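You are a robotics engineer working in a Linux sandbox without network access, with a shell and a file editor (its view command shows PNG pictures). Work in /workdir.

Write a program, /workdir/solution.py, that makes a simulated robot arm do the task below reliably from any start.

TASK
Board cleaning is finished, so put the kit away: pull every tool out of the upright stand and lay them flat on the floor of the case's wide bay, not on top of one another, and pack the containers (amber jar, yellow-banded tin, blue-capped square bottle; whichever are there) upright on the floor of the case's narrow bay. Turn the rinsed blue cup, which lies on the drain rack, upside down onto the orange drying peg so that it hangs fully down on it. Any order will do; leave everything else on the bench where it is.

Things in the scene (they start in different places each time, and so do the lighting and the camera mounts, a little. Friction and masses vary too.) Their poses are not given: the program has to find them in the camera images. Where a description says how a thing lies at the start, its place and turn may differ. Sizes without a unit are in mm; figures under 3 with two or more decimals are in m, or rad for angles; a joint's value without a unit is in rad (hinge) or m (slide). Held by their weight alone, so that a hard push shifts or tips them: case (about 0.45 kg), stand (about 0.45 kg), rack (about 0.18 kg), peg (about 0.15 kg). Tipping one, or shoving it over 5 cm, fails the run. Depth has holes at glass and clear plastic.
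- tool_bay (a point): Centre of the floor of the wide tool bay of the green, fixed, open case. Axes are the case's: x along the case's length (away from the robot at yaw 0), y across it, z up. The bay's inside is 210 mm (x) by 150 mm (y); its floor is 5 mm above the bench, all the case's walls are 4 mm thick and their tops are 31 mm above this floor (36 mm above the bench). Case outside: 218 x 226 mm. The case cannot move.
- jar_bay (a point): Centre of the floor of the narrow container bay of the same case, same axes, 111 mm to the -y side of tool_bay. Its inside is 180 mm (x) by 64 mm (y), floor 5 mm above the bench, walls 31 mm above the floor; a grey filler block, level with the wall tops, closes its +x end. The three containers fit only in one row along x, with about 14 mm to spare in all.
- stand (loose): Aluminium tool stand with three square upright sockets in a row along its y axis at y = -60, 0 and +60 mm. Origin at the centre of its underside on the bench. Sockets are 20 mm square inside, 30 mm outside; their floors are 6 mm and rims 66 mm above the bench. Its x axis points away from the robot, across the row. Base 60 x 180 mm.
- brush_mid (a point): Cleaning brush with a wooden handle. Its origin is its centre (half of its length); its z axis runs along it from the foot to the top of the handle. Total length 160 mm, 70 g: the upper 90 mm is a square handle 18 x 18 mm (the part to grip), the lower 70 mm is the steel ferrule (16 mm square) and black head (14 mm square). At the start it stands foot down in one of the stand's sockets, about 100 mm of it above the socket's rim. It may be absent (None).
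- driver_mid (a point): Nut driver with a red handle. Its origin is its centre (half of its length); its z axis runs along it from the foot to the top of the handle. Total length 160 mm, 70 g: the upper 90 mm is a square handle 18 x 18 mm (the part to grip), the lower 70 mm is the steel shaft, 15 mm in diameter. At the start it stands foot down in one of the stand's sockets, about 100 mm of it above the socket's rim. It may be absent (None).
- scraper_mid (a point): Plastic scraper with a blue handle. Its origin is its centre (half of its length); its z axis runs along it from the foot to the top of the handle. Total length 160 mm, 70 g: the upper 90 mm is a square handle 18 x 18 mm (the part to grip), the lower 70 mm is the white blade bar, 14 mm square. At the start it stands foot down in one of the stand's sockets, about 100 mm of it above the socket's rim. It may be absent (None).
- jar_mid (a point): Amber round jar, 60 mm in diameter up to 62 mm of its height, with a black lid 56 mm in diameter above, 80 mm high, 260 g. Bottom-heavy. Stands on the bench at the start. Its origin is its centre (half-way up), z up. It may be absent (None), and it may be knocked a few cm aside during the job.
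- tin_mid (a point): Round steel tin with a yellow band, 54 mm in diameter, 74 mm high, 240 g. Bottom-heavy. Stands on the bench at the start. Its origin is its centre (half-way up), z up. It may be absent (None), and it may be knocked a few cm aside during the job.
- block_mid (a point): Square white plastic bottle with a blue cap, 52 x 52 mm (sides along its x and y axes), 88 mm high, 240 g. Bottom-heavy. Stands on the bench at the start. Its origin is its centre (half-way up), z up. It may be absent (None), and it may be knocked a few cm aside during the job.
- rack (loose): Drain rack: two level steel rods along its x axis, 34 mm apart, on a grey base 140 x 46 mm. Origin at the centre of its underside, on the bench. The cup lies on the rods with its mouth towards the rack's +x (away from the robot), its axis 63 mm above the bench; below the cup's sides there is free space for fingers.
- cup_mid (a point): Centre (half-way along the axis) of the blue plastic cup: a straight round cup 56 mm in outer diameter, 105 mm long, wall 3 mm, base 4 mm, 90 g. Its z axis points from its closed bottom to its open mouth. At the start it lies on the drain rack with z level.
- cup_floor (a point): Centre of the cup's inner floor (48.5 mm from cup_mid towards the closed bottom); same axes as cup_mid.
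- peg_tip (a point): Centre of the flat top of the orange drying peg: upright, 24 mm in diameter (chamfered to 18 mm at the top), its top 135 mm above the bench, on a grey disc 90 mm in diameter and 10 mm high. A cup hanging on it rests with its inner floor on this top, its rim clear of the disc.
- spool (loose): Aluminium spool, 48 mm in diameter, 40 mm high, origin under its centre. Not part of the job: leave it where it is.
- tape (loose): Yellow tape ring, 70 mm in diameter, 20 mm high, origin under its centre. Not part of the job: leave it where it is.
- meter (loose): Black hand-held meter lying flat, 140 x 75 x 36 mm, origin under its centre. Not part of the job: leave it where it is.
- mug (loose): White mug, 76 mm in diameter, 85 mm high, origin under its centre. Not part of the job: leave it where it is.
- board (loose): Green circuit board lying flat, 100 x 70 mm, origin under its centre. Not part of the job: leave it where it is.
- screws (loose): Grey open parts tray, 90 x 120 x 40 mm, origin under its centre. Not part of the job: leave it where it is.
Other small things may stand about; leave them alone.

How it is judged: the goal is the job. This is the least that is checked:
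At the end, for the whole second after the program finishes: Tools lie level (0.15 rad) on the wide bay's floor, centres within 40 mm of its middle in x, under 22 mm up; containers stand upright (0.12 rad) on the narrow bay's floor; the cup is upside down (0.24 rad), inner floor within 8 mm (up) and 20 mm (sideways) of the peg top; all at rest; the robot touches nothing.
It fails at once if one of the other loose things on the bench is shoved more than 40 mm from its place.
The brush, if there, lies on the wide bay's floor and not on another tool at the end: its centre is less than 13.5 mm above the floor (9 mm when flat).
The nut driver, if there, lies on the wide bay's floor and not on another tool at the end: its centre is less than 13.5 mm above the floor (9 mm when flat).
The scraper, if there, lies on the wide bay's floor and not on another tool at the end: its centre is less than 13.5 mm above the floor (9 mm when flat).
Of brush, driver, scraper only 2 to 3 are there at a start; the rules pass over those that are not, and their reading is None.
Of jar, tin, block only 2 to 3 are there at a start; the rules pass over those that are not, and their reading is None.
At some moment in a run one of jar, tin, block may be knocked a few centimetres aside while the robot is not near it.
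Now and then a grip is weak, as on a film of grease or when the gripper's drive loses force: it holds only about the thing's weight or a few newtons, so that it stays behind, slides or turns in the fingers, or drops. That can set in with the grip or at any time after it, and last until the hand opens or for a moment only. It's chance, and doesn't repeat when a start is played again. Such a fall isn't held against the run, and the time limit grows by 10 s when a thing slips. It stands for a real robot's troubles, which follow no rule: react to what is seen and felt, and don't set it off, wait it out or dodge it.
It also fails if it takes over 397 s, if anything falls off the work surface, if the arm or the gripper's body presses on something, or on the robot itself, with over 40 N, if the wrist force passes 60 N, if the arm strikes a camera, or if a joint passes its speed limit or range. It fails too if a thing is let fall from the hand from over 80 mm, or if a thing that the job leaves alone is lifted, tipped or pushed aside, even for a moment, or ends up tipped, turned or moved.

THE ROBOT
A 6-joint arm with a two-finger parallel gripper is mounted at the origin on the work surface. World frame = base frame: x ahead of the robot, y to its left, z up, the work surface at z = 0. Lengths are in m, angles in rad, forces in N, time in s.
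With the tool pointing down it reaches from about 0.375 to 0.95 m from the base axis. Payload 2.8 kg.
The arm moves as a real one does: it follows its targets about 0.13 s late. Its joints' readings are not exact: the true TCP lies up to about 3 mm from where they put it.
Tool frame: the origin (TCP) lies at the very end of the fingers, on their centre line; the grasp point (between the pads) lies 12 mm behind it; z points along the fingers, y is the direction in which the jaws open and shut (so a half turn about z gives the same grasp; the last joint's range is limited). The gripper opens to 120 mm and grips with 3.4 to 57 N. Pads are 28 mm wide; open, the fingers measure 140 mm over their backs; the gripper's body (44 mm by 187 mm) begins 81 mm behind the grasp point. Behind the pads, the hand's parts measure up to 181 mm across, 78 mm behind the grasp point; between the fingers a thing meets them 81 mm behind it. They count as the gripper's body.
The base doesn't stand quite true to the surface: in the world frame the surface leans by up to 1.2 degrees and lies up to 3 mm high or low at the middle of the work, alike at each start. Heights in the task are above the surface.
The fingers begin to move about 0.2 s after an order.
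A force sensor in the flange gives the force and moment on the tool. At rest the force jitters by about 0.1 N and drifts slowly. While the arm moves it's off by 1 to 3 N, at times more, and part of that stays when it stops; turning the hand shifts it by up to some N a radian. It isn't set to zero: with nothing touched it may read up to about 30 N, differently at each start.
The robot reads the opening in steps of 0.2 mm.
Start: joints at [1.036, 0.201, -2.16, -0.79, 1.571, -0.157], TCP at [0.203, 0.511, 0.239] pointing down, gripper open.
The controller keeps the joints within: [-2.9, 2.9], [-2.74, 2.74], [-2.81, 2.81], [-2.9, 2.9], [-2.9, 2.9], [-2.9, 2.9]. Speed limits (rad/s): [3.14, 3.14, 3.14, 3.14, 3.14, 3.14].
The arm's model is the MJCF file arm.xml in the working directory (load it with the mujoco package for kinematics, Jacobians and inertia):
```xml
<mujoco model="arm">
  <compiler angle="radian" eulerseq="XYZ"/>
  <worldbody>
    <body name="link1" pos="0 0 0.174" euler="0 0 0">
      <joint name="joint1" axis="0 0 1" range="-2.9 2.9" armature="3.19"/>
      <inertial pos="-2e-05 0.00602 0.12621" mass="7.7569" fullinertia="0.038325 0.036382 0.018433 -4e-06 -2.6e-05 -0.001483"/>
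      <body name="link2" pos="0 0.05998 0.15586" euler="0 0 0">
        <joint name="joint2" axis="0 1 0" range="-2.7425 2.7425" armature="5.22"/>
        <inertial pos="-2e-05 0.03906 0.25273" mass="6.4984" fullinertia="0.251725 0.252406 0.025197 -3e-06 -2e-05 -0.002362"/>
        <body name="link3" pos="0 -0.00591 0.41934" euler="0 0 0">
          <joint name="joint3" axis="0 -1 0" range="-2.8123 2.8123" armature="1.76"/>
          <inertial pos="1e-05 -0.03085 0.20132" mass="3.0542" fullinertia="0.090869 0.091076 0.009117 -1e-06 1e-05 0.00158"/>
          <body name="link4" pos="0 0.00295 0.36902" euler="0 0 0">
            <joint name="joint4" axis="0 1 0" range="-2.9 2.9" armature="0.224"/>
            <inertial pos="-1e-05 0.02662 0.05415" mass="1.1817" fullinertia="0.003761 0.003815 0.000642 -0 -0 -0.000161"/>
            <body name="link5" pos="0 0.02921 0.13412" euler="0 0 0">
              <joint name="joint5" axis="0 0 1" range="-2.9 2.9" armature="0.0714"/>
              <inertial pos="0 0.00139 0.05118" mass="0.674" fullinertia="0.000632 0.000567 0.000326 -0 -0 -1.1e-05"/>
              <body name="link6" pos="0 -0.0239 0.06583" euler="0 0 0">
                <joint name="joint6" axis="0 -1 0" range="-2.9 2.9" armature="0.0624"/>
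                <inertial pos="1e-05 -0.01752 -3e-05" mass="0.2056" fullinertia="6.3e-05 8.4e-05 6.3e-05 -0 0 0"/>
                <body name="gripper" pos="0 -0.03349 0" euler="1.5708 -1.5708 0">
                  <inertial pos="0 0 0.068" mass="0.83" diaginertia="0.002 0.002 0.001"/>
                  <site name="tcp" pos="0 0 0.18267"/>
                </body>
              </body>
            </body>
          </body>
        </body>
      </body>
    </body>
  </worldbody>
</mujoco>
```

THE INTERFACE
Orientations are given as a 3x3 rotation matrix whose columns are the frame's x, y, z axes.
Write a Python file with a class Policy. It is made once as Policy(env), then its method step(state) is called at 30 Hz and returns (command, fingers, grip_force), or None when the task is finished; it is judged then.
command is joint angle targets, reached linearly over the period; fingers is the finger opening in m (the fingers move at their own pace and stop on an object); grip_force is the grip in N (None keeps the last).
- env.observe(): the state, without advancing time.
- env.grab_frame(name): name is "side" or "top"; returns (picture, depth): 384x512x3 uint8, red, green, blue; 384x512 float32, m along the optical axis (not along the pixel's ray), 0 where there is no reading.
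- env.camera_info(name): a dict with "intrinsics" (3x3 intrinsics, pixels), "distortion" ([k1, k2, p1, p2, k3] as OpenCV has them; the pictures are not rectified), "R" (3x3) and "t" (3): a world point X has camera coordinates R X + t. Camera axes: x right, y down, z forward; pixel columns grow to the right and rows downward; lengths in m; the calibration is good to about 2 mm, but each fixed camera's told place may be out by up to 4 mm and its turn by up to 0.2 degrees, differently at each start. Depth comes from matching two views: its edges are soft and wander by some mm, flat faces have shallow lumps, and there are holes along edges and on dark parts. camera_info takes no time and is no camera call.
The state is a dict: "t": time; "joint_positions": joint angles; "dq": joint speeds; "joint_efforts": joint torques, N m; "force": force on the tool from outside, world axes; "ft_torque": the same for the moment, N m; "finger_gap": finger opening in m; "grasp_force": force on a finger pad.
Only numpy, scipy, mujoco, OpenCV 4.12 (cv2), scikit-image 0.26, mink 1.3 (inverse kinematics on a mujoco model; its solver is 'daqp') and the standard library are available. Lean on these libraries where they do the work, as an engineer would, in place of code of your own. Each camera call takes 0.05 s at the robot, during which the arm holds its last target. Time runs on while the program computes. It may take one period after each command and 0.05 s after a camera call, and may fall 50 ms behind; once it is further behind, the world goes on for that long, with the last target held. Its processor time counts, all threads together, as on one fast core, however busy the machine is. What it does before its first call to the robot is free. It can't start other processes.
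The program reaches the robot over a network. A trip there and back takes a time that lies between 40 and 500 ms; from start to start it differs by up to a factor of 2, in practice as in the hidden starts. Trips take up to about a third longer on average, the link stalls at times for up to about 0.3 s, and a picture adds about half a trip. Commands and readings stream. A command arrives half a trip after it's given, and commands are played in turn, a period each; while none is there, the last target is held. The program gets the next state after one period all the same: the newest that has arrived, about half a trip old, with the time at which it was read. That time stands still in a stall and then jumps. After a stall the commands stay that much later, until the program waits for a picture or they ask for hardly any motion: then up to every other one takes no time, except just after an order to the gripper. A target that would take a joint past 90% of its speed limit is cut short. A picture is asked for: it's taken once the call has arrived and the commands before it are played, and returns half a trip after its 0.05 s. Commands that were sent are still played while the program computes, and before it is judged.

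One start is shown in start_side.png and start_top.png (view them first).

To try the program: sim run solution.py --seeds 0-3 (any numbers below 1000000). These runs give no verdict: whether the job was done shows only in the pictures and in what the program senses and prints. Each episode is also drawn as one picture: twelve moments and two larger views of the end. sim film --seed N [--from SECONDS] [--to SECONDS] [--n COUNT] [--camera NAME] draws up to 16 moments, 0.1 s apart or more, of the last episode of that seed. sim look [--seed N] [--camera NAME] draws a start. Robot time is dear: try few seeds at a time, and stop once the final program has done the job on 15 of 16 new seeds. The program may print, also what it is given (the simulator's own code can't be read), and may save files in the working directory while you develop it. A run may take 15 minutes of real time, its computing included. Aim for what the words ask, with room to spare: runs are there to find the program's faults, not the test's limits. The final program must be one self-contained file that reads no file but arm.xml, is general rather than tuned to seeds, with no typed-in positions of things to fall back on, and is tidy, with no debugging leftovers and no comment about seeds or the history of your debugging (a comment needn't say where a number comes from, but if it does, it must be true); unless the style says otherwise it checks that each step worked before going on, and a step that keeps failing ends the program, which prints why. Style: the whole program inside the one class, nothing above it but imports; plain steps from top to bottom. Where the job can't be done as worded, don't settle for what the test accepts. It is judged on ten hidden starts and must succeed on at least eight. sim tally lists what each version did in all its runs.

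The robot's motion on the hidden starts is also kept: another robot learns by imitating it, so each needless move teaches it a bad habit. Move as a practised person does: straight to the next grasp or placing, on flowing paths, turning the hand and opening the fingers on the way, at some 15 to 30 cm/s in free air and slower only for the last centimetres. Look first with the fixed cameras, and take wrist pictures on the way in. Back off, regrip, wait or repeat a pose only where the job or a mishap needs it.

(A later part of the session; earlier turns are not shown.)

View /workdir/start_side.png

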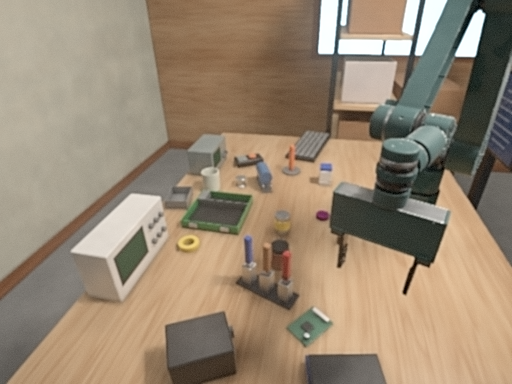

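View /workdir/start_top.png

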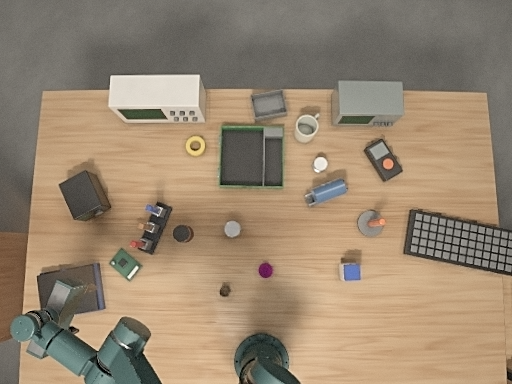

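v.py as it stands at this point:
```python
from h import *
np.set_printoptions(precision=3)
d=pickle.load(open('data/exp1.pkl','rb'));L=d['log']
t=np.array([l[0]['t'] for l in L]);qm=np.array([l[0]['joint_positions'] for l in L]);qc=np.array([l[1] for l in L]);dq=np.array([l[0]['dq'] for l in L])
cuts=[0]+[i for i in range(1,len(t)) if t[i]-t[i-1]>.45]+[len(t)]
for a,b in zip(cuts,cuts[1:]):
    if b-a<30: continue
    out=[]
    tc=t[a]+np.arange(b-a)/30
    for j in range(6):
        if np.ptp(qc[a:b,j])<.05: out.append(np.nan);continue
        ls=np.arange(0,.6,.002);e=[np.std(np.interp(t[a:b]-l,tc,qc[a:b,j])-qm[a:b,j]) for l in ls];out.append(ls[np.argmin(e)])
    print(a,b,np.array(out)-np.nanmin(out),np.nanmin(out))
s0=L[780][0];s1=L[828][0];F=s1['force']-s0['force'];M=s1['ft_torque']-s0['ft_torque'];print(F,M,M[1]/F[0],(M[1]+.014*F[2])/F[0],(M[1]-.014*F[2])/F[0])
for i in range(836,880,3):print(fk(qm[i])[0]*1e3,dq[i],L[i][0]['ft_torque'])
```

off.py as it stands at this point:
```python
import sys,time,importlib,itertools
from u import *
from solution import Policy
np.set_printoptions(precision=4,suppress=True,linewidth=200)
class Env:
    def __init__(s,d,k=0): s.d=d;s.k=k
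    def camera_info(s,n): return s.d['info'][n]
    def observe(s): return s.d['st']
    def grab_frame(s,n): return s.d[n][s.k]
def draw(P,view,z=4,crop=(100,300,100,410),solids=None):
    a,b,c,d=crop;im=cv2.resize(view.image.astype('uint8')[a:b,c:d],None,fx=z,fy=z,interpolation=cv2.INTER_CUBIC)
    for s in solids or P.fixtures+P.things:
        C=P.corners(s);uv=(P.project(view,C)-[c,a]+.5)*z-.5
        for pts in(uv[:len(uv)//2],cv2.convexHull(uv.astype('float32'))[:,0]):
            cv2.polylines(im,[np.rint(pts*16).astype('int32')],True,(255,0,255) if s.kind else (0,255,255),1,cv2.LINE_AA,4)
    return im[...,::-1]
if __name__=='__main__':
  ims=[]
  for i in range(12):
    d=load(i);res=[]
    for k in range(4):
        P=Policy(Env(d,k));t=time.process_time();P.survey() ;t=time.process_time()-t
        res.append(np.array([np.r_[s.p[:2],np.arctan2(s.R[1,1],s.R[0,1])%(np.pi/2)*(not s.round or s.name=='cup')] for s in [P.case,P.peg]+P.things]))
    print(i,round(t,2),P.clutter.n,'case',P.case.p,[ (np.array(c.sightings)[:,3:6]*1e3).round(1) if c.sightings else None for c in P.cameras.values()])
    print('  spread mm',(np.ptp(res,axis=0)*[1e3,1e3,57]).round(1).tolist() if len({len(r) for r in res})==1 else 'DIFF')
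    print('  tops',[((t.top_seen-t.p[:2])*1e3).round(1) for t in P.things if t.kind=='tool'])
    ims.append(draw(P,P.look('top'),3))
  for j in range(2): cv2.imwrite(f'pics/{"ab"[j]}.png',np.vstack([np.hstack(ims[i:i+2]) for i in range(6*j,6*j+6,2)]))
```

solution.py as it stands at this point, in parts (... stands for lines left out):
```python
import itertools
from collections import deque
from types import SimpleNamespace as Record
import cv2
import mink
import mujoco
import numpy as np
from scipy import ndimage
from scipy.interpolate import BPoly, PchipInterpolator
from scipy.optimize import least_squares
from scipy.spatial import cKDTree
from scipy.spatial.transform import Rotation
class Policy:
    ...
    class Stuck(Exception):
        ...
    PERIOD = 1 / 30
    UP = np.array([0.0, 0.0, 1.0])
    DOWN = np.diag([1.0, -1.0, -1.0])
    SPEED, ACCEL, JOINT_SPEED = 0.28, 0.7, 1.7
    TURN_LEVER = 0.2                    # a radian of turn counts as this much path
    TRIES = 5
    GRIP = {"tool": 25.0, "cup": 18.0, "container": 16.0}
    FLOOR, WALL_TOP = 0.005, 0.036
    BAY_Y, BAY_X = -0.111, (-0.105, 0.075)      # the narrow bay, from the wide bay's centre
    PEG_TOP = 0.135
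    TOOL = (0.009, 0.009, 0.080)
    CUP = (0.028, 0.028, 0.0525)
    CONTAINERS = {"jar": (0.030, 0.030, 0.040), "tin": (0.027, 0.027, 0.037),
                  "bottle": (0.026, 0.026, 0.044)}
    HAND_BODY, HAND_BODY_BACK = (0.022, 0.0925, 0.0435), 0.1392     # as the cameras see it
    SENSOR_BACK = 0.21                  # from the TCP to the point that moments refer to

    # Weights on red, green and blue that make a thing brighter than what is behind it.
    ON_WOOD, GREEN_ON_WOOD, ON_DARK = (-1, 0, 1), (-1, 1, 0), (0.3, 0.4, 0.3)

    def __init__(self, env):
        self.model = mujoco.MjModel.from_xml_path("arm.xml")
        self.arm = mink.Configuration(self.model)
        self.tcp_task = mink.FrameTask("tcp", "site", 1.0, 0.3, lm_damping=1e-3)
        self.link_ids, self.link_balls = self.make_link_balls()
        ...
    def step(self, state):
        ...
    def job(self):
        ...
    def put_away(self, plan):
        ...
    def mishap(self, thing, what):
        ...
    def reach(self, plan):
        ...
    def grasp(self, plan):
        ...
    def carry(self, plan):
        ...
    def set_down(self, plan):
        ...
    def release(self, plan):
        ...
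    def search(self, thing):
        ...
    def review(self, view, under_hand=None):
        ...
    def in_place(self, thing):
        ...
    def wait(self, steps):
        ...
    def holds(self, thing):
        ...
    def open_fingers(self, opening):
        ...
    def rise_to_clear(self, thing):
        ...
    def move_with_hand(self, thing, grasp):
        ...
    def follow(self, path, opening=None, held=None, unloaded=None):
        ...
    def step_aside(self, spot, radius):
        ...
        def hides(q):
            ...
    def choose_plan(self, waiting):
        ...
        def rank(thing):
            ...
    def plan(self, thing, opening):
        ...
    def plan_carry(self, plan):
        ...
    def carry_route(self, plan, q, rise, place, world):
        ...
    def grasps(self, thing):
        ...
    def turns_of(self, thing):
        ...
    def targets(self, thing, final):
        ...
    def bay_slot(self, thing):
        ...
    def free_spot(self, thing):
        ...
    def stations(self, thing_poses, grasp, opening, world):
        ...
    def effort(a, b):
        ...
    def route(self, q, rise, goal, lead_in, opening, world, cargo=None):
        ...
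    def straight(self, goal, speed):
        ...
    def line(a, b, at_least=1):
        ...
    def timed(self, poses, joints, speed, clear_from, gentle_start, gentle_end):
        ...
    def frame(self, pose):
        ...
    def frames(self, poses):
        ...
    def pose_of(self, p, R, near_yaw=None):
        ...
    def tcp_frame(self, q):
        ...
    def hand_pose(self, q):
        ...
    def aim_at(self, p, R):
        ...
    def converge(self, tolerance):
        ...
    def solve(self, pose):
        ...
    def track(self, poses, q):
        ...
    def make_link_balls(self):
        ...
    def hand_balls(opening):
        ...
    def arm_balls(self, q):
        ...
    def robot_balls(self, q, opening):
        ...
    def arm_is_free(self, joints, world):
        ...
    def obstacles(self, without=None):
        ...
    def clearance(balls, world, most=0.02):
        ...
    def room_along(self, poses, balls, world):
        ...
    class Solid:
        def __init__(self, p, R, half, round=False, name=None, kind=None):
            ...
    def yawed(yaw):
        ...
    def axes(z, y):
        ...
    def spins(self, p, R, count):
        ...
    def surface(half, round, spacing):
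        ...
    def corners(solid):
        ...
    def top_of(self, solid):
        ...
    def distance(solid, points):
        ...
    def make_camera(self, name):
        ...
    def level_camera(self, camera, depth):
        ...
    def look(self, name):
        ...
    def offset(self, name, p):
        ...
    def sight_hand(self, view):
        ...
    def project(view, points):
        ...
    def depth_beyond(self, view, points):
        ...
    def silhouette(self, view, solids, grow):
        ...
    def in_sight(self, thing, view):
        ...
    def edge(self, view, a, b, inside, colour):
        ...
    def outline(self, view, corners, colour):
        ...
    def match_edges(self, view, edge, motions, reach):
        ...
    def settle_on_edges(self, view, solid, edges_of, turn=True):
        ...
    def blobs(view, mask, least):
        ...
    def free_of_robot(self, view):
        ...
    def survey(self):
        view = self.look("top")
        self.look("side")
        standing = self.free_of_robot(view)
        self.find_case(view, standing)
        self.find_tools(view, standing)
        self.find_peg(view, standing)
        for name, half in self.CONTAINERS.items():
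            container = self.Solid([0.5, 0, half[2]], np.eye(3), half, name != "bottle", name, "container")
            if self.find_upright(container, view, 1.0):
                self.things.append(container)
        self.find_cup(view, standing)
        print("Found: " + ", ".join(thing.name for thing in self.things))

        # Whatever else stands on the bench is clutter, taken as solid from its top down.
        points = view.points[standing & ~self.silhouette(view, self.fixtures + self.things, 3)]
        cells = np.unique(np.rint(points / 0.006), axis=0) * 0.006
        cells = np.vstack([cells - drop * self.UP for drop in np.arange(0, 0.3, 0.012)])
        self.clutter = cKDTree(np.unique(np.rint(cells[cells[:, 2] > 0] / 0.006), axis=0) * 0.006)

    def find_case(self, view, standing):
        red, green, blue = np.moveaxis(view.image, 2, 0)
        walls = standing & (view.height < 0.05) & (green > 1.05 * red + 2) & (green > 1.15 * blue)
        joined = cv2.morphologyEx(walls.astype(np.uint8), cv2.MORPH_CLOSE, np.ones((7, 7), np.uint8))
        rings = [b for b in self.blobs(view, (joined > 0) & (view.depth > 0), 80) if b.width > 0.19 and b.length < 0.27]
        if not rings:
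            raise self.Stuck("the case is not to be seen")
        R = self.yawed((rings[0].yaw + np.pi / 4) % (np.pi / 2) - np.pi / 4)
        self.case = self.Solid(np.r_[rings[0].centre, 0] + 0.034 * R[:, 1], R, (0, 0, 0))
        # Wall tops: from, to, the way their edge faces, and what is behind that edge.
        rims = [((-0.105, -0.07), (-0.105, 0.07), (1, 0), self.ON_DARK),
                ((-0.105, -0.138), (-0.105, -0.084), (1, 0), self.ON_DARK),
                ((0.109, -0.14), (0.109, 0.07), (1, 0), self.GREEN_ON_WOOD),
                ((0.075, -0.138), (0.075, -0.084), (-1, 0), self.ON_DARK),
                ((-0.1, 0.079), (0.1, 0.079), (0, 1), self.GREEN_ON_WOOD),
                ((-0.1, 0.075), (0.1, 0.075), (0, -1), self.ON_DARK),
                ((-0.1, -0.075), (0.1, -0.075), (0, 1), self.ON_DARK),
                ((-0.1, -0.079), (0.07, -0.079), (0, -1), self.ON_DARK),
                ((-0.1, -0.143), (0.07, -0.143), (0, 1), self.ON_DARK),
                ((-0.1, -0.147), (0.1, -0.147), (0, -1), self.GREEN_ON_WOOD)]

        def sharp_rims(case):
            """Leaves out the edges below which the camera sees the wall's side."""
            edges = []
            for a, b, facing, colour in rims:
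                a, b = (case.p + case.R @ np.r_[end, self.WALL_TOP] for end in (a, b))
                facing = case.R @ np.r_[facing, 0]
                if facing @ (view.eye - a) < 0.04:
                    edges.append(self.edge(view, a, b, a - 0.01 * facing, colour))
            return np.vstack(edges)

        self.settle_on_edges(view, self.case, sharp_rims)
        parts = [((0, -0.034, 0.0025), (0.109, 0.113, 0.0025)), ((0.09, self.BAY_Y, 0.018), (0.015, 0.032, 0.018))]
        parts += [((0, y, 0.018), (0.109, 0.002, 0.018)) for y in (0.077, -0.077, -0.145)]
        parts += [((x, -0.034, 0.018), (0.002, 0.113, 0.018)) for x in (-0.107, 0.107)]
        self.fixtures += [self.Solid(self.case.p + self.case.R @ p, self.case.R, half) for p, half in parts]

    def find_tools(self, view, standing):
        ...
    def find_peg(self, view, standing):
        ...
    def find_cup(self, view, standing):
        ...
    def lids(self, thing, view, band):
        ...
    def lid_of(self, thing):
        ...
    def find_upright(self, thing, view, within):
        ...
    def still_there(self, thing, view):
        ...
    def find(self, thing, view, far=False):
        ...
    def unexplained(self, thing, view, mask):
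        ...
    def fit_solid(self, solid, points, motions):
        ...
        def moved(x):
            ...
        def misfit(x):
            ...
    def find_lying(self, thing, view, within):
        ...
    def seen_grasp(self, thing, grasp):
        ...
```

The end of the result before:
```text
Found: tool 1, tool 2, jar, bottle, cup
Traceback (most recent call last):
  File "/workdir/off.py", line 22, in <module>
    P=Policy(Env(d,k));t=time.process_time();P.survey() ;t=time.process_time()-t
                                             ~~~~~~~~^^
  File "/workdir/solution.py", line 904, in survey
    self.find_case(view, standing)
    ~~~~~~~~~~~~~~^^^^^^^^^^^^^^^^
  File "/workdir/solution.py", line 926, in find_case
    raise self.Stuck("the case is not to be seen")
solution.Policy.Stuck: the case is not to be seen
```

```bash
cd /workdir; wc solution.py; cat > v.py <<'E'
from off import *
ims=[]
for i in range(12):
    P=Policy(Env(load(i)));v=P.look('top');st=P.free_of_robot(v);r,g,b=np.moveaxis(v.image,2,0)
    m=st&(v.height<.05)&(g>1.05*r+2)&(g>1.15*b)
    ims.append(np.dstack([m*255,np.clip((g-r)*4+128,0,255),st*128]).astype('uint8')[100:260,130:340])
cv2.imwrite('pics/a.png',cv2.resize(np.vstack([np.hstack(ims[i:i+4]) for i in(0,4,8)]),None,fx=2,fy=2,interpolation=0))
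E
python v.py
```

View /workdir/pics/a.png

```text
 1131  6803 60183 solution.py
```

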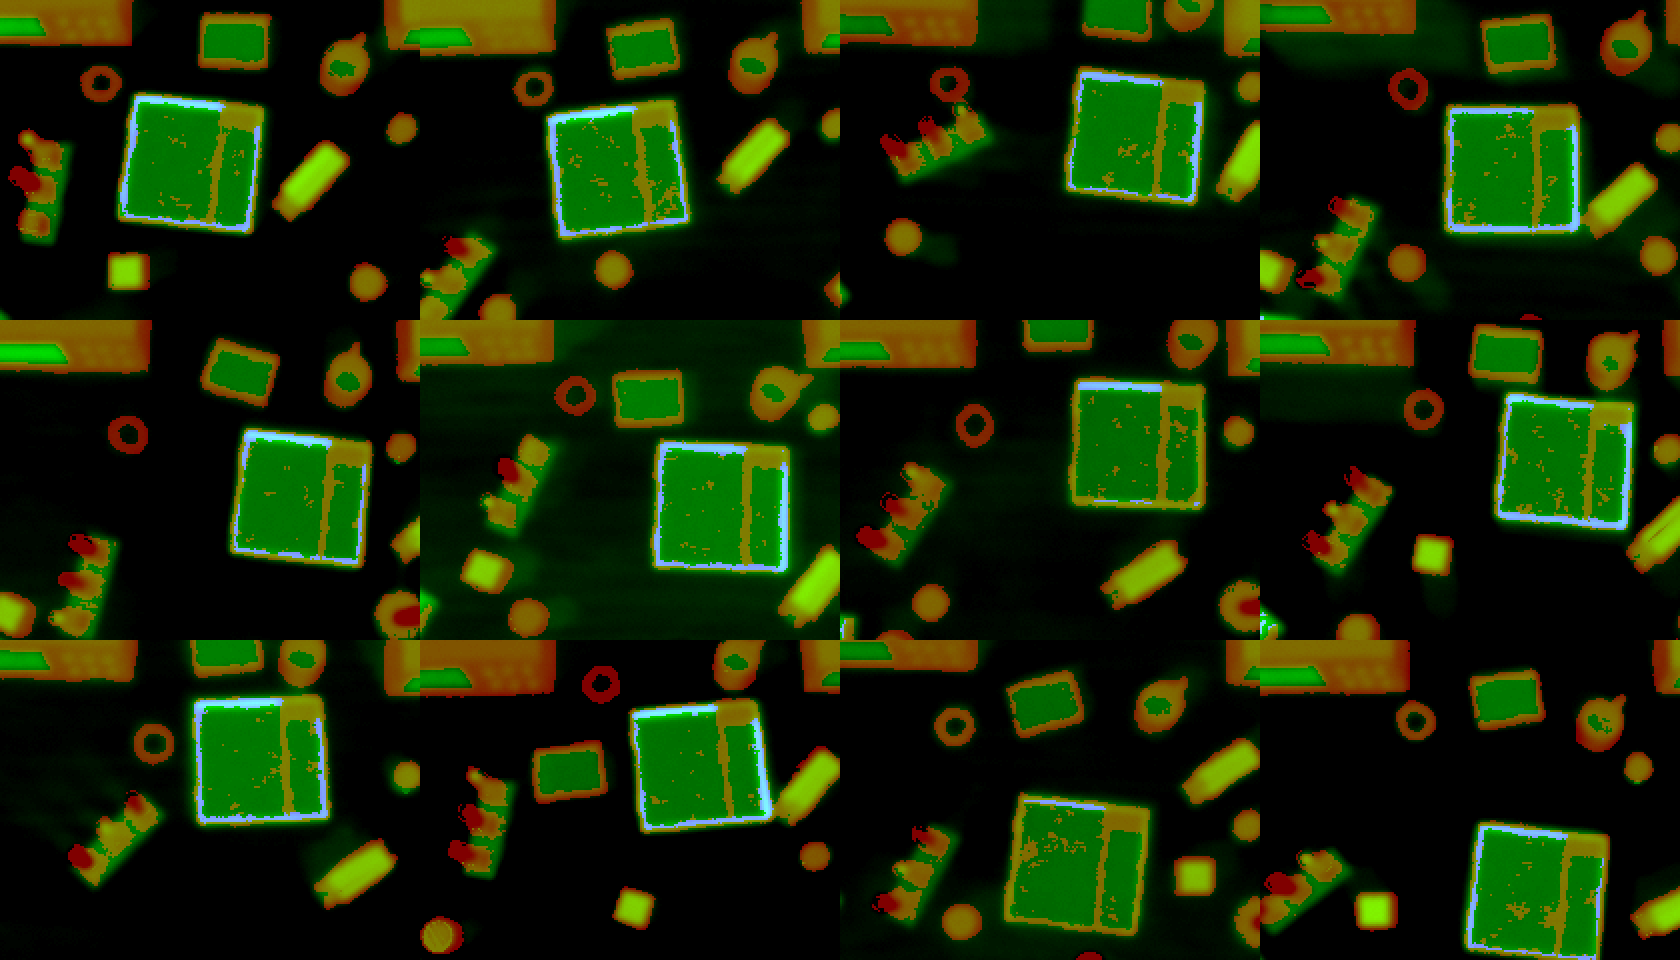

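```bash
cd /workdir; python - <<'E'
s=open('solution.py').read()
a=s.index("        red, green, blue = np.moveaxis(view.image, 2, 0)\n        walls");b=s.index("        self.settle_on_edges(view, self.case, sharp_rims)")
s=s[:a]+'''        """The wide bay is the only large patch of grey at bench level."""
        red, _, blue = np.moveaxis(view.image, 2, 0)
        floor = (view.depth > 0) & (abs(view.height - 0.002) < 0.011) & (blue > 0.78 * red)
        bays = [b for b in self.blobs(view, ndimage.binary_opening(floor, np.ones((5, 5))), 1200)
                if abs(b.length - 0.2) < 0.025 and abs(b.width - 0.14) < 0.025]
        if not bays:
            raise self.Stuck("the case is not to be seen")
        R = self.yawed((bays[0].yaw + np.pi / 2) % np.pi - np.pi / 2)
        self.case = self.Solid(np.r_[bays[0].centre, 0], R, (0, 0, 0))
        # The wall tops' edges against the dark floors: from, to, and the way the edge faces.
        rims = [((-0.105, -0.07), (-0.105, 0.07), (1, 0)), ((-0.105, -0.138), (-0.105, -0.084), (1, 0)),
                ((0.075, -0.138), (0.075, -0.084), (-1, 0)), ((-0.1, 0.075), (0.1, 0.075), (0, -1)),
                ((-0.1, -0.075), (0.1, -0.075), (0, 1)), ((-0.1, -0.079), (0.07, -0.079), (0, -1)),
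                ((-0.1, -0.143), (0.07, -0.143), (0, 1))]

        def sharp_rims(case):
            """Leaves out the edges below which the camera sees the wall's side."""
            edges = []
            for a, b, facing in rims:
                a, b = (case.p + case.R @ np.r_[end, self.WALL_TOP] for end in (a, b))
                facing = case.R @ np.r_[facing, 0]
                if facing @ (view.eye - a) < 0.04:
                    edges.append(self.edge(view, a, b, a - 0.01 * facing, self.ON_DARK))
            return np.vstack(edges)

'''+s[b:]
s=s.replace("ON_WOOD, GREEN_ON_WOOD, ON_DARK = (-1, 0, 1), (-1, 1, 0), (0.3, 0.4, 0.3)","ON_WOOD, ON_DARK = (-1, 0, 1), (0.3, 0.55, 0.15)").replace("self.find_case(view, standing)","self.find_case(view)").replace("def find_case(self, view, standing)","def find_case(self, view)")
open('solution.py','w').write(s)
E
OMP_NUM_THREADS=1 python off.py | uniq
```

```text
Found: tool 1, tool 2, jar, bottle, cup
0 0.38 46532 case [0.6167 0.1345 0.    ] [array([[4.9, 3.4, 0.6]]), array([[-0.7, -2.6,  4.3]])]
  spread mm [[0.1, 0.1, 0.1], [0.6, 0.4, 0.0], [0.2, 0.0, 0.1], [0.2, 0.1, 0.1], [0.5, 0.6, 0.0], [0.1, 0.1, 0.6], [1.1, 0.8, 0.9]]
  tops [array([0.3, 0.1]), array([ 0.3, -0.5])]
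Found: tool 1, tool 2, jar, tin, bottle, cup
Traceback (most recent call last):
  File "/workdir/off.py", line 22, in <module>
    P=Policy(Env(d,k));t=time.process_time();P.survey() ;t=time.process_time()-t
                                             ~~~~~~~~^^
  File "/workdir/solution.py", line 904, in survey
    self.find_case(view)
    ~~~~~~~~~~~~~~^^^^^^
  File "/workdir/solution.py", line 927, in find_case
    raise self.Stuck("the case is not to be seen")
solution.Policy.Stuck: the case is not to be seen
```

```bash
cd /workdir; python - <<'E'
s=open('solution.py').read()
a=s.index('        """The wide bay is the only');b=s.index("        # The wall tops' edges")
s=s[:a]+'''        """The case is the only large patch near bench level that is not the colour of wood."""
        red, _, blue = np.moveaxis(view.image, 2, 0)
        patch = ((abs(view.height - 0.015) < 0.03) & (blue > 0.78 * red)).astype(np.uint8)
        patch = cv2.morphologyEx(patch, cv2.MORPH_CLOSE, np.ones((3, 3), np.uint8))
        patch = cv2.morphologyEx(patch, cv2.MORPH_OPEN, cv2.getStructuringElement(cv2.MORPH_ELLIPSE, (41, 41)))
        cases = [b for b in self.blobs(view, (patch > 0) & (view.depth > 0), 2000)
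                 if b.width > 0.19 and b.length < 0.26 and np.median(b.points[:, 2]) < 0.012]
        if not cases:
            raise self.Stuck("the case is not to be seen")
        R = self.yawed((cases[0].yaw + np.pi / 4) % (np.pi / 2) - np.pi / 4)
        self.case = self.Solid(np.r_[cases[0].centre, 0] + 0.034 * R[:, 1], R, (0, 0, 0))
'''+s[b:]
s=s.replace("        self.settle_on_edges(view, self.case, sharp_rims)\n","        p0=self.case.p.copy();R0=self.case.R\n        sc=self.settle_on_edges(view, self.case, sharp_rims);self.dbg=(self.case.p-p0,(R0.T@self.case.R)[1,0],sc)\n")
open('solution.py','w').write(s)
E
sed -i "s/'case',P.case.p,/'case',P.case.p,P.dbg,/" off.py
OMP_NUM_THREADS=1 python off.py | uniq
```

```text
Found: tool 1, tool 2, jar, bottle, cup
0 0.38 46532 case [0.6167 0.1345 0.    ] (array([-0.0019, -0.0011,  0.    ]), np.float64(-0.004528932409468747), np.float64(0.8357505194116459)) [array([[4.9, 3.4, 0.6]]), array([[-0.7, -2.6,  4.3]])]
  spread mm [[0.4, 0.1, 0.1], [0.6, 0.4, 0.0], [0.2, 0.0, 0.1], [0.2, 0.1, 0.1], [0.5, 0.6, 0.0], [0.1, 0.1, 0.6], [1.1, 0.8, 0.9]]
  tops [array([0.3, 0.1]), array([ 0.3, -0.5])]
Found: tool 1, tool 2, jar, tin, bottle, cup
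1 0.4 46999 case [0.5986 0.138  0.    ] (array([-0.0016, -0.0012,  0.    ]), np.float64(0.00866054849580976), np.float64(0.7690265827577059)) [None, array([[ 1.3, -1.9,  7.3]])]
  spread mm [[0.2, 0.2, 0.2], [1.3, 1.2, 0.0], [0.2, 0.2, 0.1], [0.1, 0.3, 0.1], [0.8, 0.6, 0.0], [0.6, 0.7, 0.0], [1.0, 0.9, 2.1], [0.3, 0.8, 1.1]]
  tops [array([ 1.4, -0.9]), array([ 0.3, -4.6])]
Found: tool 1, tool 2, tool 3, jar, bottle, cup
2 0.36 46379 case [ 0.6689 -0.0472  0.    ] (array([0.0015, 0.0074, 0.    ]), np.float64(0.003535052132477035), np.float64(0.8190417663471182)) [None, array([[5.1, 2.6, 7. ]])]
  spread mm [[0.2, 0.2, 0.1], [1.1, 0.5, 0.0], [0.6, 0.2, 0.2], [0.5, 0.2, 0.2], [0.5, 0.2, 0.2], [0.9, 0.8, 0.0], [0.8, 0.8, 2.6], [1.0, 0.9, 1.3]]
  tops [array([ 2.2, -0.6]), array([-0.5,  1.6]), array([0.3, 0.7])]
Found: tool 1, tool 2, tool 3, jar, tin, bottle, cup
3 0.37 46277 case [0.5817 0.0586 0.    ] (array([0.0045, 0.0065, 0.    ]), np.float64(0.006383051421454119), np.float64(0.8896546532973195)) [array([[ 2.3, -0.4,  3.8]]), array([[ 0.4, -0.3,  8.3]])]
  spread mm [[0.1, 0.2, 0.1], [0.8, 0.9, 0.0], [0.2, 0.3, 0.1], [0.2, 0.2, 0.1], [0.2, 0.2, 0.1], [0.7, 0.8, 0.0], [1.2, 0.3, 0.0], [1.2, 0.4, 2.4], [0.6, 1.5, 0.6]]
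  tops [array([0.8, 2.5]), array([-2.8, -1.6]), array([ 0.2, -1.1])]
Found: tool 1, tool 2, tool 3, tin, bottle, cup
4 0.35 46391 case [ 0.5942 -0.0388  0.    ] (array([-0.0012, -0.0038,  0.    ]), np.float64(-0.012461910063141103), np.float64(0.8397567752102649)) [array([[-0.1,  2. , -0.7]]), array([[ 1.7, -1.3,  1.9]])]
  spread mm [[0.2, 0.1, 0.2], [0.9, 1.0, 0.0], [0.1, 0.3, 0.1], [0.1, 0.3, 0.1], [0.2, 0.4, 0.1], [1.2, 0.7, 0.0], [0.5, 0.9, 1.4], [0.5, 1.6, 0.7]]
  tops [array([-0.6, -0.8]), array([ 2.7, -1.5]), array([-0.3, -1.3])]
Found: tool 1, tool 2, tin, bottle, cup
5 0.38 45345 case [ 0.5618 -0.0531  0.    ] (array([-0.0019,  0.0006,  0.    ]), np.float64(0.020543759745523433), np.float64(0.8449595013570825)) [array([[1.2, 1. , 2.3]]), array([[ 0.7, -2. ,  8.2]])]
  spread mm [[0.2, 0.4, 0.2], [0.1, 0.7, 0.0], [0.6, 0.2, 0.2], [0.6, 0.2, 0.2], [0.7, 0.6, 0.0], [0.6, 0.3, 1.8], [0.6, 0.3, 0.5]]
  tops [array([-1., -3.]), array([-0.8, -2. ])]
Found: tool 1, tool 2, tool 3, tin, bottle, cup
6 0.44 47192 case [ 0.6861 -0.0515  0.    ] (array([-0.0029,  0.0023,  0.    ]), np.float64(-0.009303512465216471), np.float64(0.7657539141392283)) [array([[-2.2,  0.3,  2.6]]), array([[0.5, 2.9, 6.1]])]
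  spread mm [[0.3, 0.2, 0.1], [1.1, 0.9, 0.0], [0.1, 0.5, 0.1], [0.1, 0.4, 0.1], [0.1, 0.4, 0.1], [0.7, 1.4, 0.0], [0.5, 0.5, 1.7], [2.5, 0.9, 0.9]]
  tops [array([-0.5,  0.8]), array([ 1.4, -0.9]), array([0.7, 0.8])]
Found: tool 1, tool 2, tool 3, jar, tin, bottle, cup
7 0.44 47367 case [ 0.6541 -0.0357  0.    ] (array([-0.0054, -0.0013,  0.    ]), np.float64(0.004972618250612715), np.float64(0.8388305638242347)) [array([[-1.4, -1.4,  0.8]]), array([[0.4, 0.9, 2.6]])]
  spread mm [[0.1, 0.1, 0.1], [0.4, 0.4, 0.0], [0.1, 0.2, 0.2], [0.2, 0.1, 0.2], [0.3, 0.3, 0.2], [0.9, 1.2, 0.0], [1.3, 0.5, 0.0], [0.2, 0.7, 1.4], [0.9, 1.5, 1.3]]
  tops [array([-1.8,  1. ]), array([ 0.7, -2.9]), array([ 1.2, -1.9])]
Found: tool 1, tool 2, tool 3, jar, bottle, cup
8 0.45 46973 case [0.6848 0.0084 0.    ] (array([-0.0043, -0.0063,  0.    ]), np.float64(0.036058430956883866), np.float64(0.8194238235568806)) [array([[ 3.6, -0.7,  5. ]]), array([[-0.5, -5. ,  7.4]])]
  spread mm [[0.5, 0.3, 0.1], [1.1, 0.8, 0.0], [0.4, 0.2, 0.2], [0.3, 0.2, 0.2], [0.2, 0.4, 0.2], [0.6, 0.5, 0.0], [0.8, 1.0, 1.0], [0.5, 0.5, 1.7]]
  tops [array([ 0.4, -2.2]), array([-0.6, -1.2]), array([ 0.5, -1.1])]
Found: tool 1, tool 2, tool 3, tin, bottle, cup
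9 0.42 45115 case [ 0.6846 -0.0169  0.    ] (array([0.0001, 0.0007, 0.    ]), np.float64(-0.0022469808878003692), np.float64(0.8627778293772811)) [array([[7.1, 1.2, 2.1]]), array([[1.4, 0.4, 6.3]])]
  spread mm [[0.2, 0.1, 0.1], [0.8, 1.0, 0.0], [0.4, 0.2, 0.2], [0.4, 0.0, 0.2], [0.4, 0.2, 0.2], [0.5, 0.1, 0.0], [0.6, 0.4, 1.5], [0.3, 0.2, 0.5]]
  tops [array([-1.2, -0.8]), array([-0.2,  0.5]), array([-0.5,  0.3])]
Found: tool 1, tool 2, tool 3, tin, bottle, cup
10 0.44 46021 case [0.4826 0.048  0.    ] (array([-0.0068,  0.0076,  0.    ]), np.float64(-0.008662984685993441), np.float64(0.6920776281264637)) [array([[3.5, 0. , 4.9]]), array([[0.9, 3.3, 8.1]])]
  spread mm [[1.2, 0.3, 0.5], [1.0, 0.1, 0.0], [0.2, 0.1, 0.3], [0.1, 0.2, 0.3], [0.2, 0.5, 0.3], [0.7, 0.8, 0.0], [0.4, 0.1, 0.6], [0.8, 1.7, 1.4]]
  tops [array([ 0. , -0.4]), array([-1.2,  0.8]), array([-0., -1.])]
Found: tool 1, tool 2, tool 3, bottle, cup
Found: tool 1, tool 2, tool 3, jar, bottle, cup
11 0.42 47186 case [0.455  0.0088 0.    ] (array([-0.0026, -0.0059,  0.    ]), np.float64(-0.0018242227143449447), np.float64(0.8472878468791529)) [array([[-3.7,  0.4,  3.6]]), array([[ 4.9, -2.1,  4.6]])]
  spread mm DIFF
  tops [array([-2.2, -1.8]), array([-0.6, -0.1]), array([-0.8, -2.9])]
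```

View /workdir/pics/b.png

```bash
cd /workdir; cat > v.py <<'E'
from off import *
for i in range(12):
  for k in range(4):
    P=Policy(Env(load(i),k));import io,contextlib
    with contextlib.redirect_stdout(io.StringIO()):P.survey()
    v=P.look('top');o=[]
    for n,h in P.CONTAINERS.items():
        c=P.Solid([.5,0,0],np.eye(3),h,n!='bottle',n,'container')
        for b in P.lids(c,v,.005):
            if b.width>.025 and b.length<.075:o.append('%s %s %.0f %.0f %.1f %s'%(n,b.centre.round(2),b.length*1e3,b.width*1e3,(np.median(b.points[:,2])-2*h[2])*1e3,b.colour))
    if k<2 or i==11:print(i,*o,sep=' | ')
E
python v.py
```

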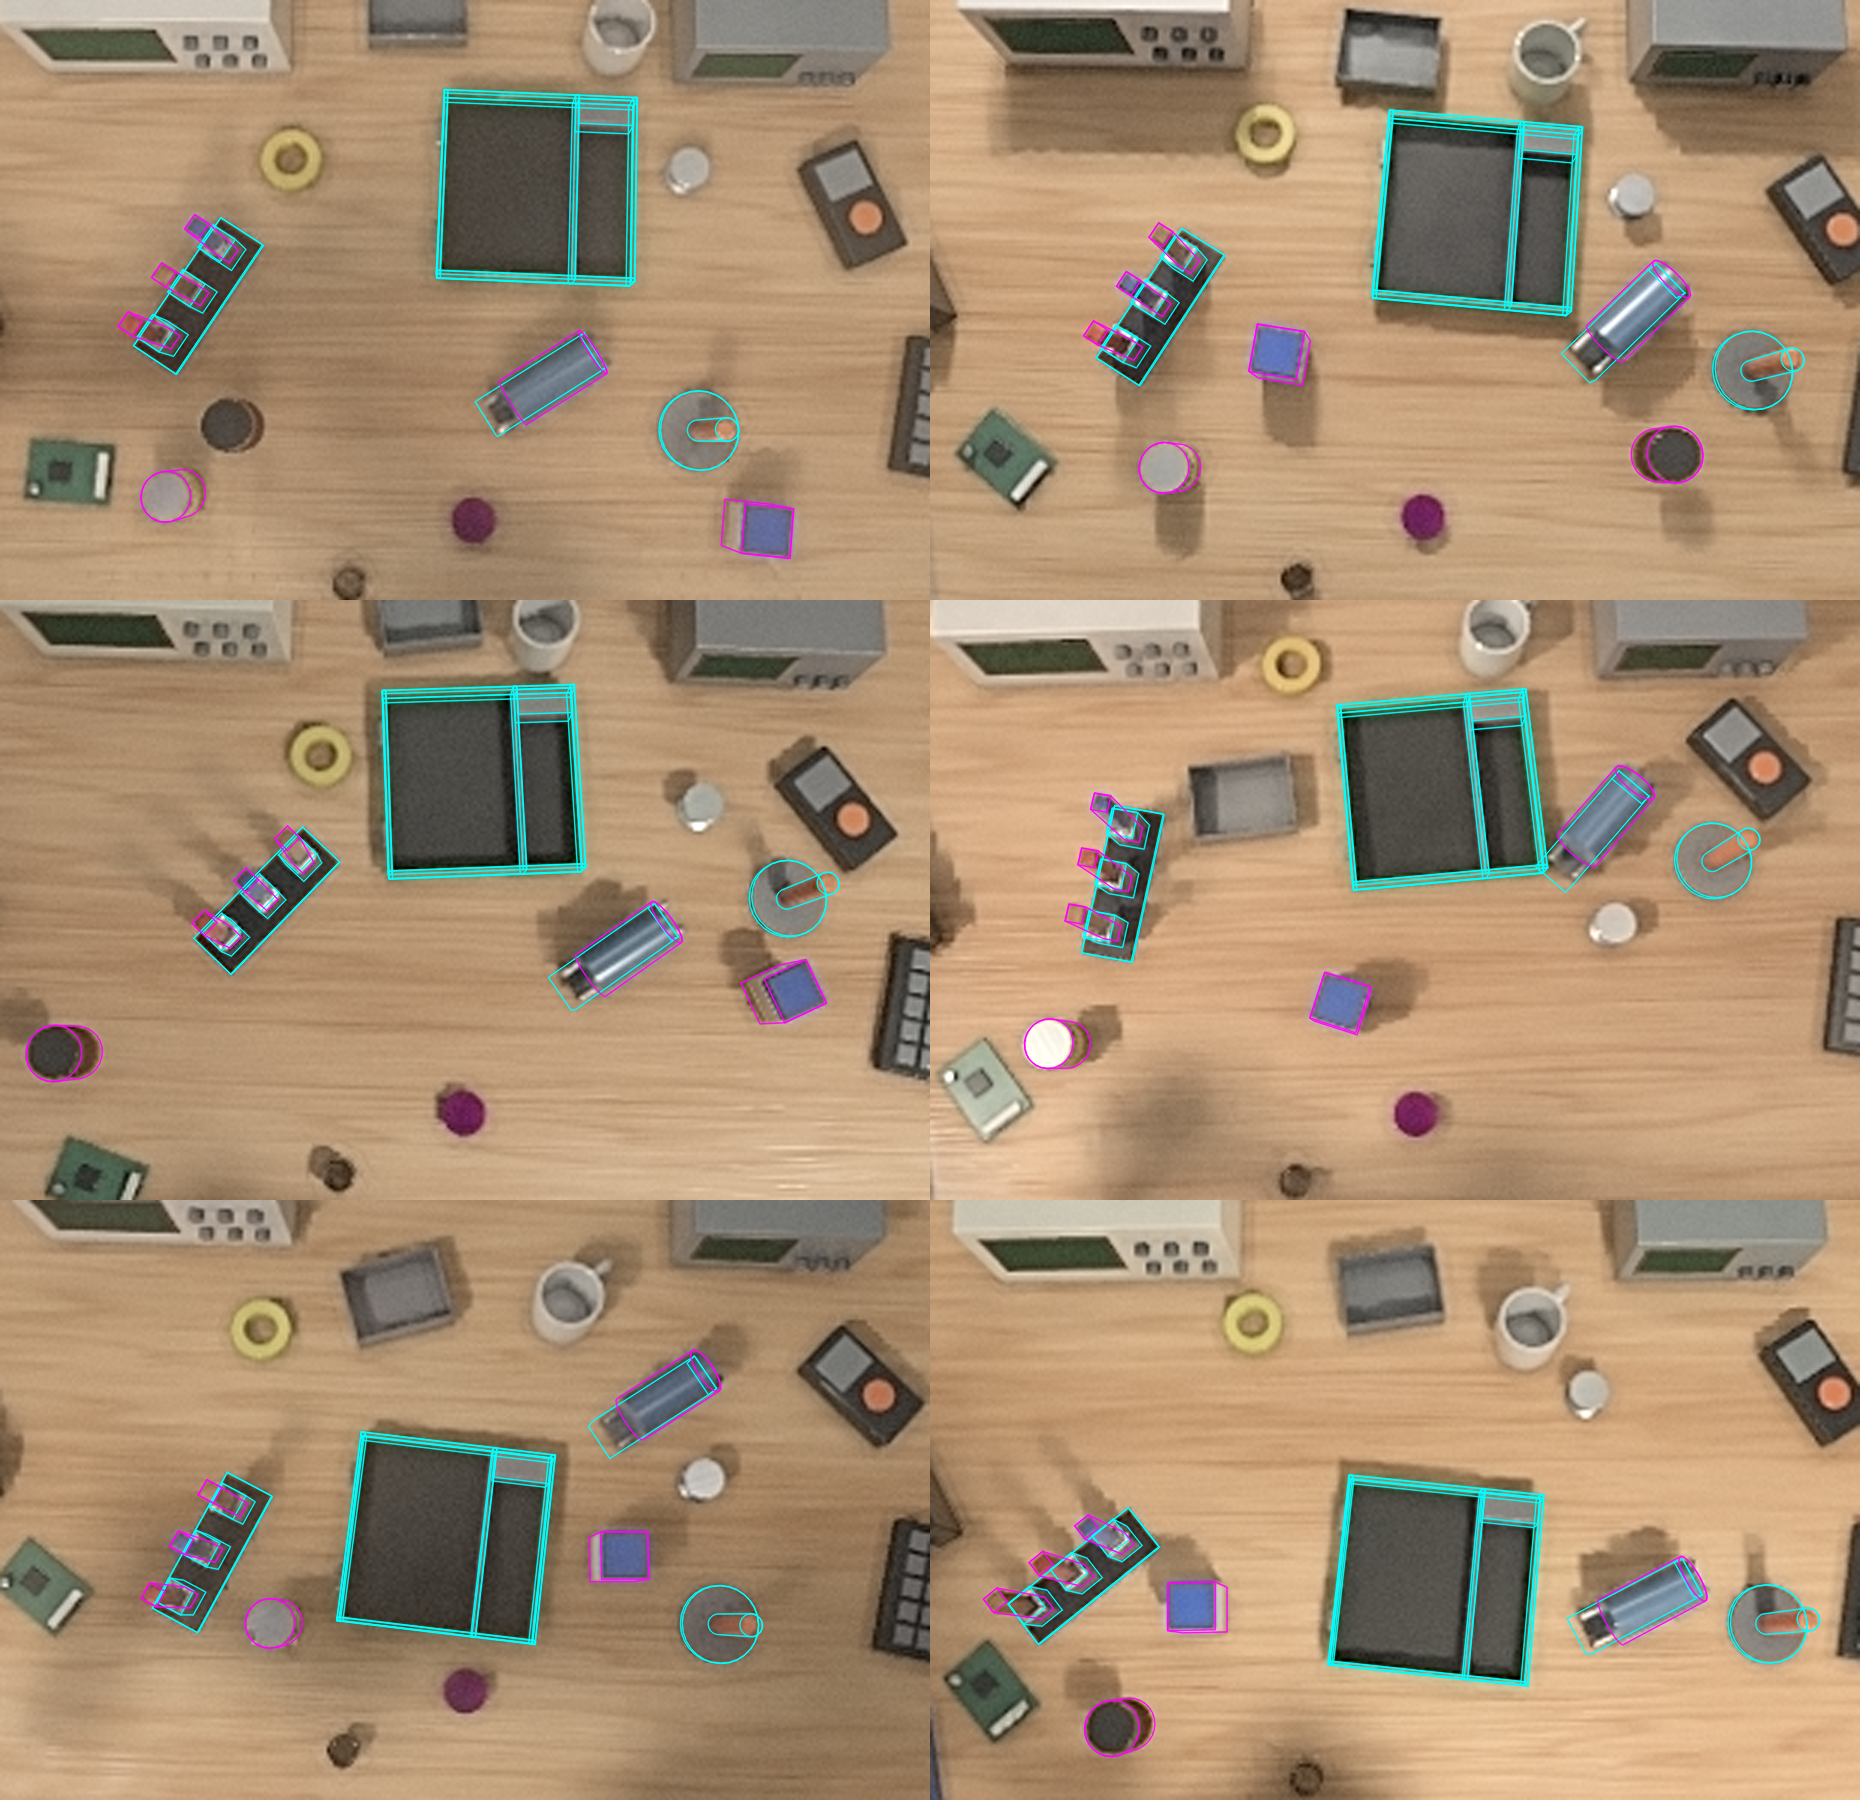

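```text
0 | jar [ 0.4  -0.18] 49 45 1.1 [102.  96.  89.] | bottle [0.42 0.2 ] 42 42 -0.6 [113. 132. 192.]
0 | jar [ 0.4  -0.18] 49 45 1.2 [102.  96.  89.] | bottle [0.42 0.2 ] 43 42 -0.6 [112. 132. 193.]
1 | jar [0.36 0.29] 43 42 -1.0 [77. 73. 66.] | tin [0.42 0.11] 43 43 -1.8 [139. 138. 130.] | bottle [ 0.38 -0.28] 47 46 -0.1 [ 79.  95. 143.]
1 | jar [0.36 0.29] 43 42 -0.6 [78. 73. 67.] | tin [0.42 0.11] 44 44 -1.5 [139. 137. 130.] | bottle [ 0.38 -0.28] 48 46 -0.6 [ 79.  95. 141.]
2 | jar [0.47 0.31] 44 43 -0.7 [83. 78. 72.] | bottle [0.28 0.34] 47 43 -0.1 [ 84.  96. 146.]
2 | jar [0.47 0.31] 44 43 -1.4 [83. 78. 72.] | bottle [0.28 0.34] 46 44 -0.7 [ 85.  96. 145.]
3 | jar [ 0.43 -0.22] 47 43 0.3 [71. 67. 61.] | tin [0.41 0.19] 45 44 -1.3 [176. 166. 160.] | bottle [0.39 0.43] 47 44 -1.3 [ 87. 104. 155.]
3 | jar [ 0.43 -0.22] 47 42 0.8 [71. 67. 61.] | tin [0.41 0.19] 46 46 -1.3 [175. 166. 159.] | bottle [0.39 0.43] 46 43 -0.7 [ 87. 104. 156.]
4 | tin [ 0.44 -0.33] 48 43 0.0 [184. 173. 170.] | bottle [0.38 0.42] 45 45 -0.5 [ 66.  80. 120.]
4 | tin [ 0.44 -0.33] 48 43 0.2 [183. 173. 170.] | bottle [0.38 0.42] 45 45 -1.2 [ 67.  80. 121.]
5 | tin [0.38 0.24] 43 39 -1.5 [183. 175. 174.] | bottle [0.45 0.31] 49 44 -1.4 [102. 120. 174.]
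5 | tin [0.37 0.24] 45 42 -1.3 [183. 175. 174.] | bottle [0.45 0.31] 48 44 -0.5 [102. 119. 175.]
6 | jar [0.41 0.25] 43 39 -0.5 [78. 69. 61.] | tin [0.33 0.32] 46 45 -1.2 [161. 150. 145.] | bottle [ 0.3  -0.33] 37 35 -1.4 [100. 108. 152.]
6 | jar [0.41 0.25] 41 39 -0.2 [78. 70. 61.] | tin [0.33 0.32] 48 43 -1.6 [163. 152. 145.] | bottle [ 0.3  -0.32] 40 35 0.1 [100. 107. 152.]
7 | jar [ 0.38 -0.28] 45 43 -0.6 [77. 73. 68.] | tin [0.35 0.27] 50 46 -0.7 [172. 167. 159.] | bottle [0.48 0.15] 45 41 -1.8 [ 99. 118. 182.]
7 | jar [ 0.38 -0.28] 45 43 -0.9 [77. 72. 68.] | tin [0.35 0.27] 45 44 -1.1 [172. 168. 159.] | bottle [0.48 0.15] 44 43 -1.2 [100. 117. 182.]
8 | jar [0.36 0.43] 46 42 0.1 [64. 61. 55.] | bottle [ 0.45 -0.37] 45 45 -0.9 [ 90.5 104.  152. ]
8 | jar [0.36 0.43] 47 42 0.2 [64. 60. 55.] | bottle [ 0.45 -0.37] 45 44 -0.7 [ 91. 104. 152.]
9 | tin [0.4  0.39] 46 43 -0.3 [255. 251. 238.] | bottle [0.43 0.07] 43 41 -0.9 [103. 119. 173.]
9 | tin [0.4  0.39] 47 45 -0.9 [255. 252. 238.] | bottle [0.43 0.07] 40 40 -1.4 [102. 118. 173.]
10 | tin [0.38 0.21] 47 43 -0.5 [143. 137. 133.] | bottle [ 0.46 -0.18] 40 39 -0.6 [ 88. 100. 145.]
10 | tin [0.38 0.21] 47 43 -1.2 [143. 137. 133.] | bottle [ 0.46 -0.18] 40 39 0.1 [ 88. 100. 145.]
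11 | jar [0.29 0.33] 44 39 -0.9 [68.  63.5 57. ] | bottle [0.42 0.25] 44 43 -0.3 [ 93. 115. 180.]
11 | jar [0.29 0.33] 42 40 -1.0 [67. 63. 57.] | bottle [0.42 0.25] 44 43 -0.7 [ 92.  115.5 181. ]
11 | jar [0.29 0.33] 43 42 -0.0 [68. 63. 57.] | bottle [0.42 0.25] 44 43 -0.6 [ 92. 116. 181.]
11 | jar [0.29 0.33] 42 41 -1.1 [69. 64. 58.] | tin [0.3  0.34] 44 25 3.9 [68. 64. 58.] | bottle [0.42 0.25] 43 43 -1.6 [ 92. 116. 181.]
```

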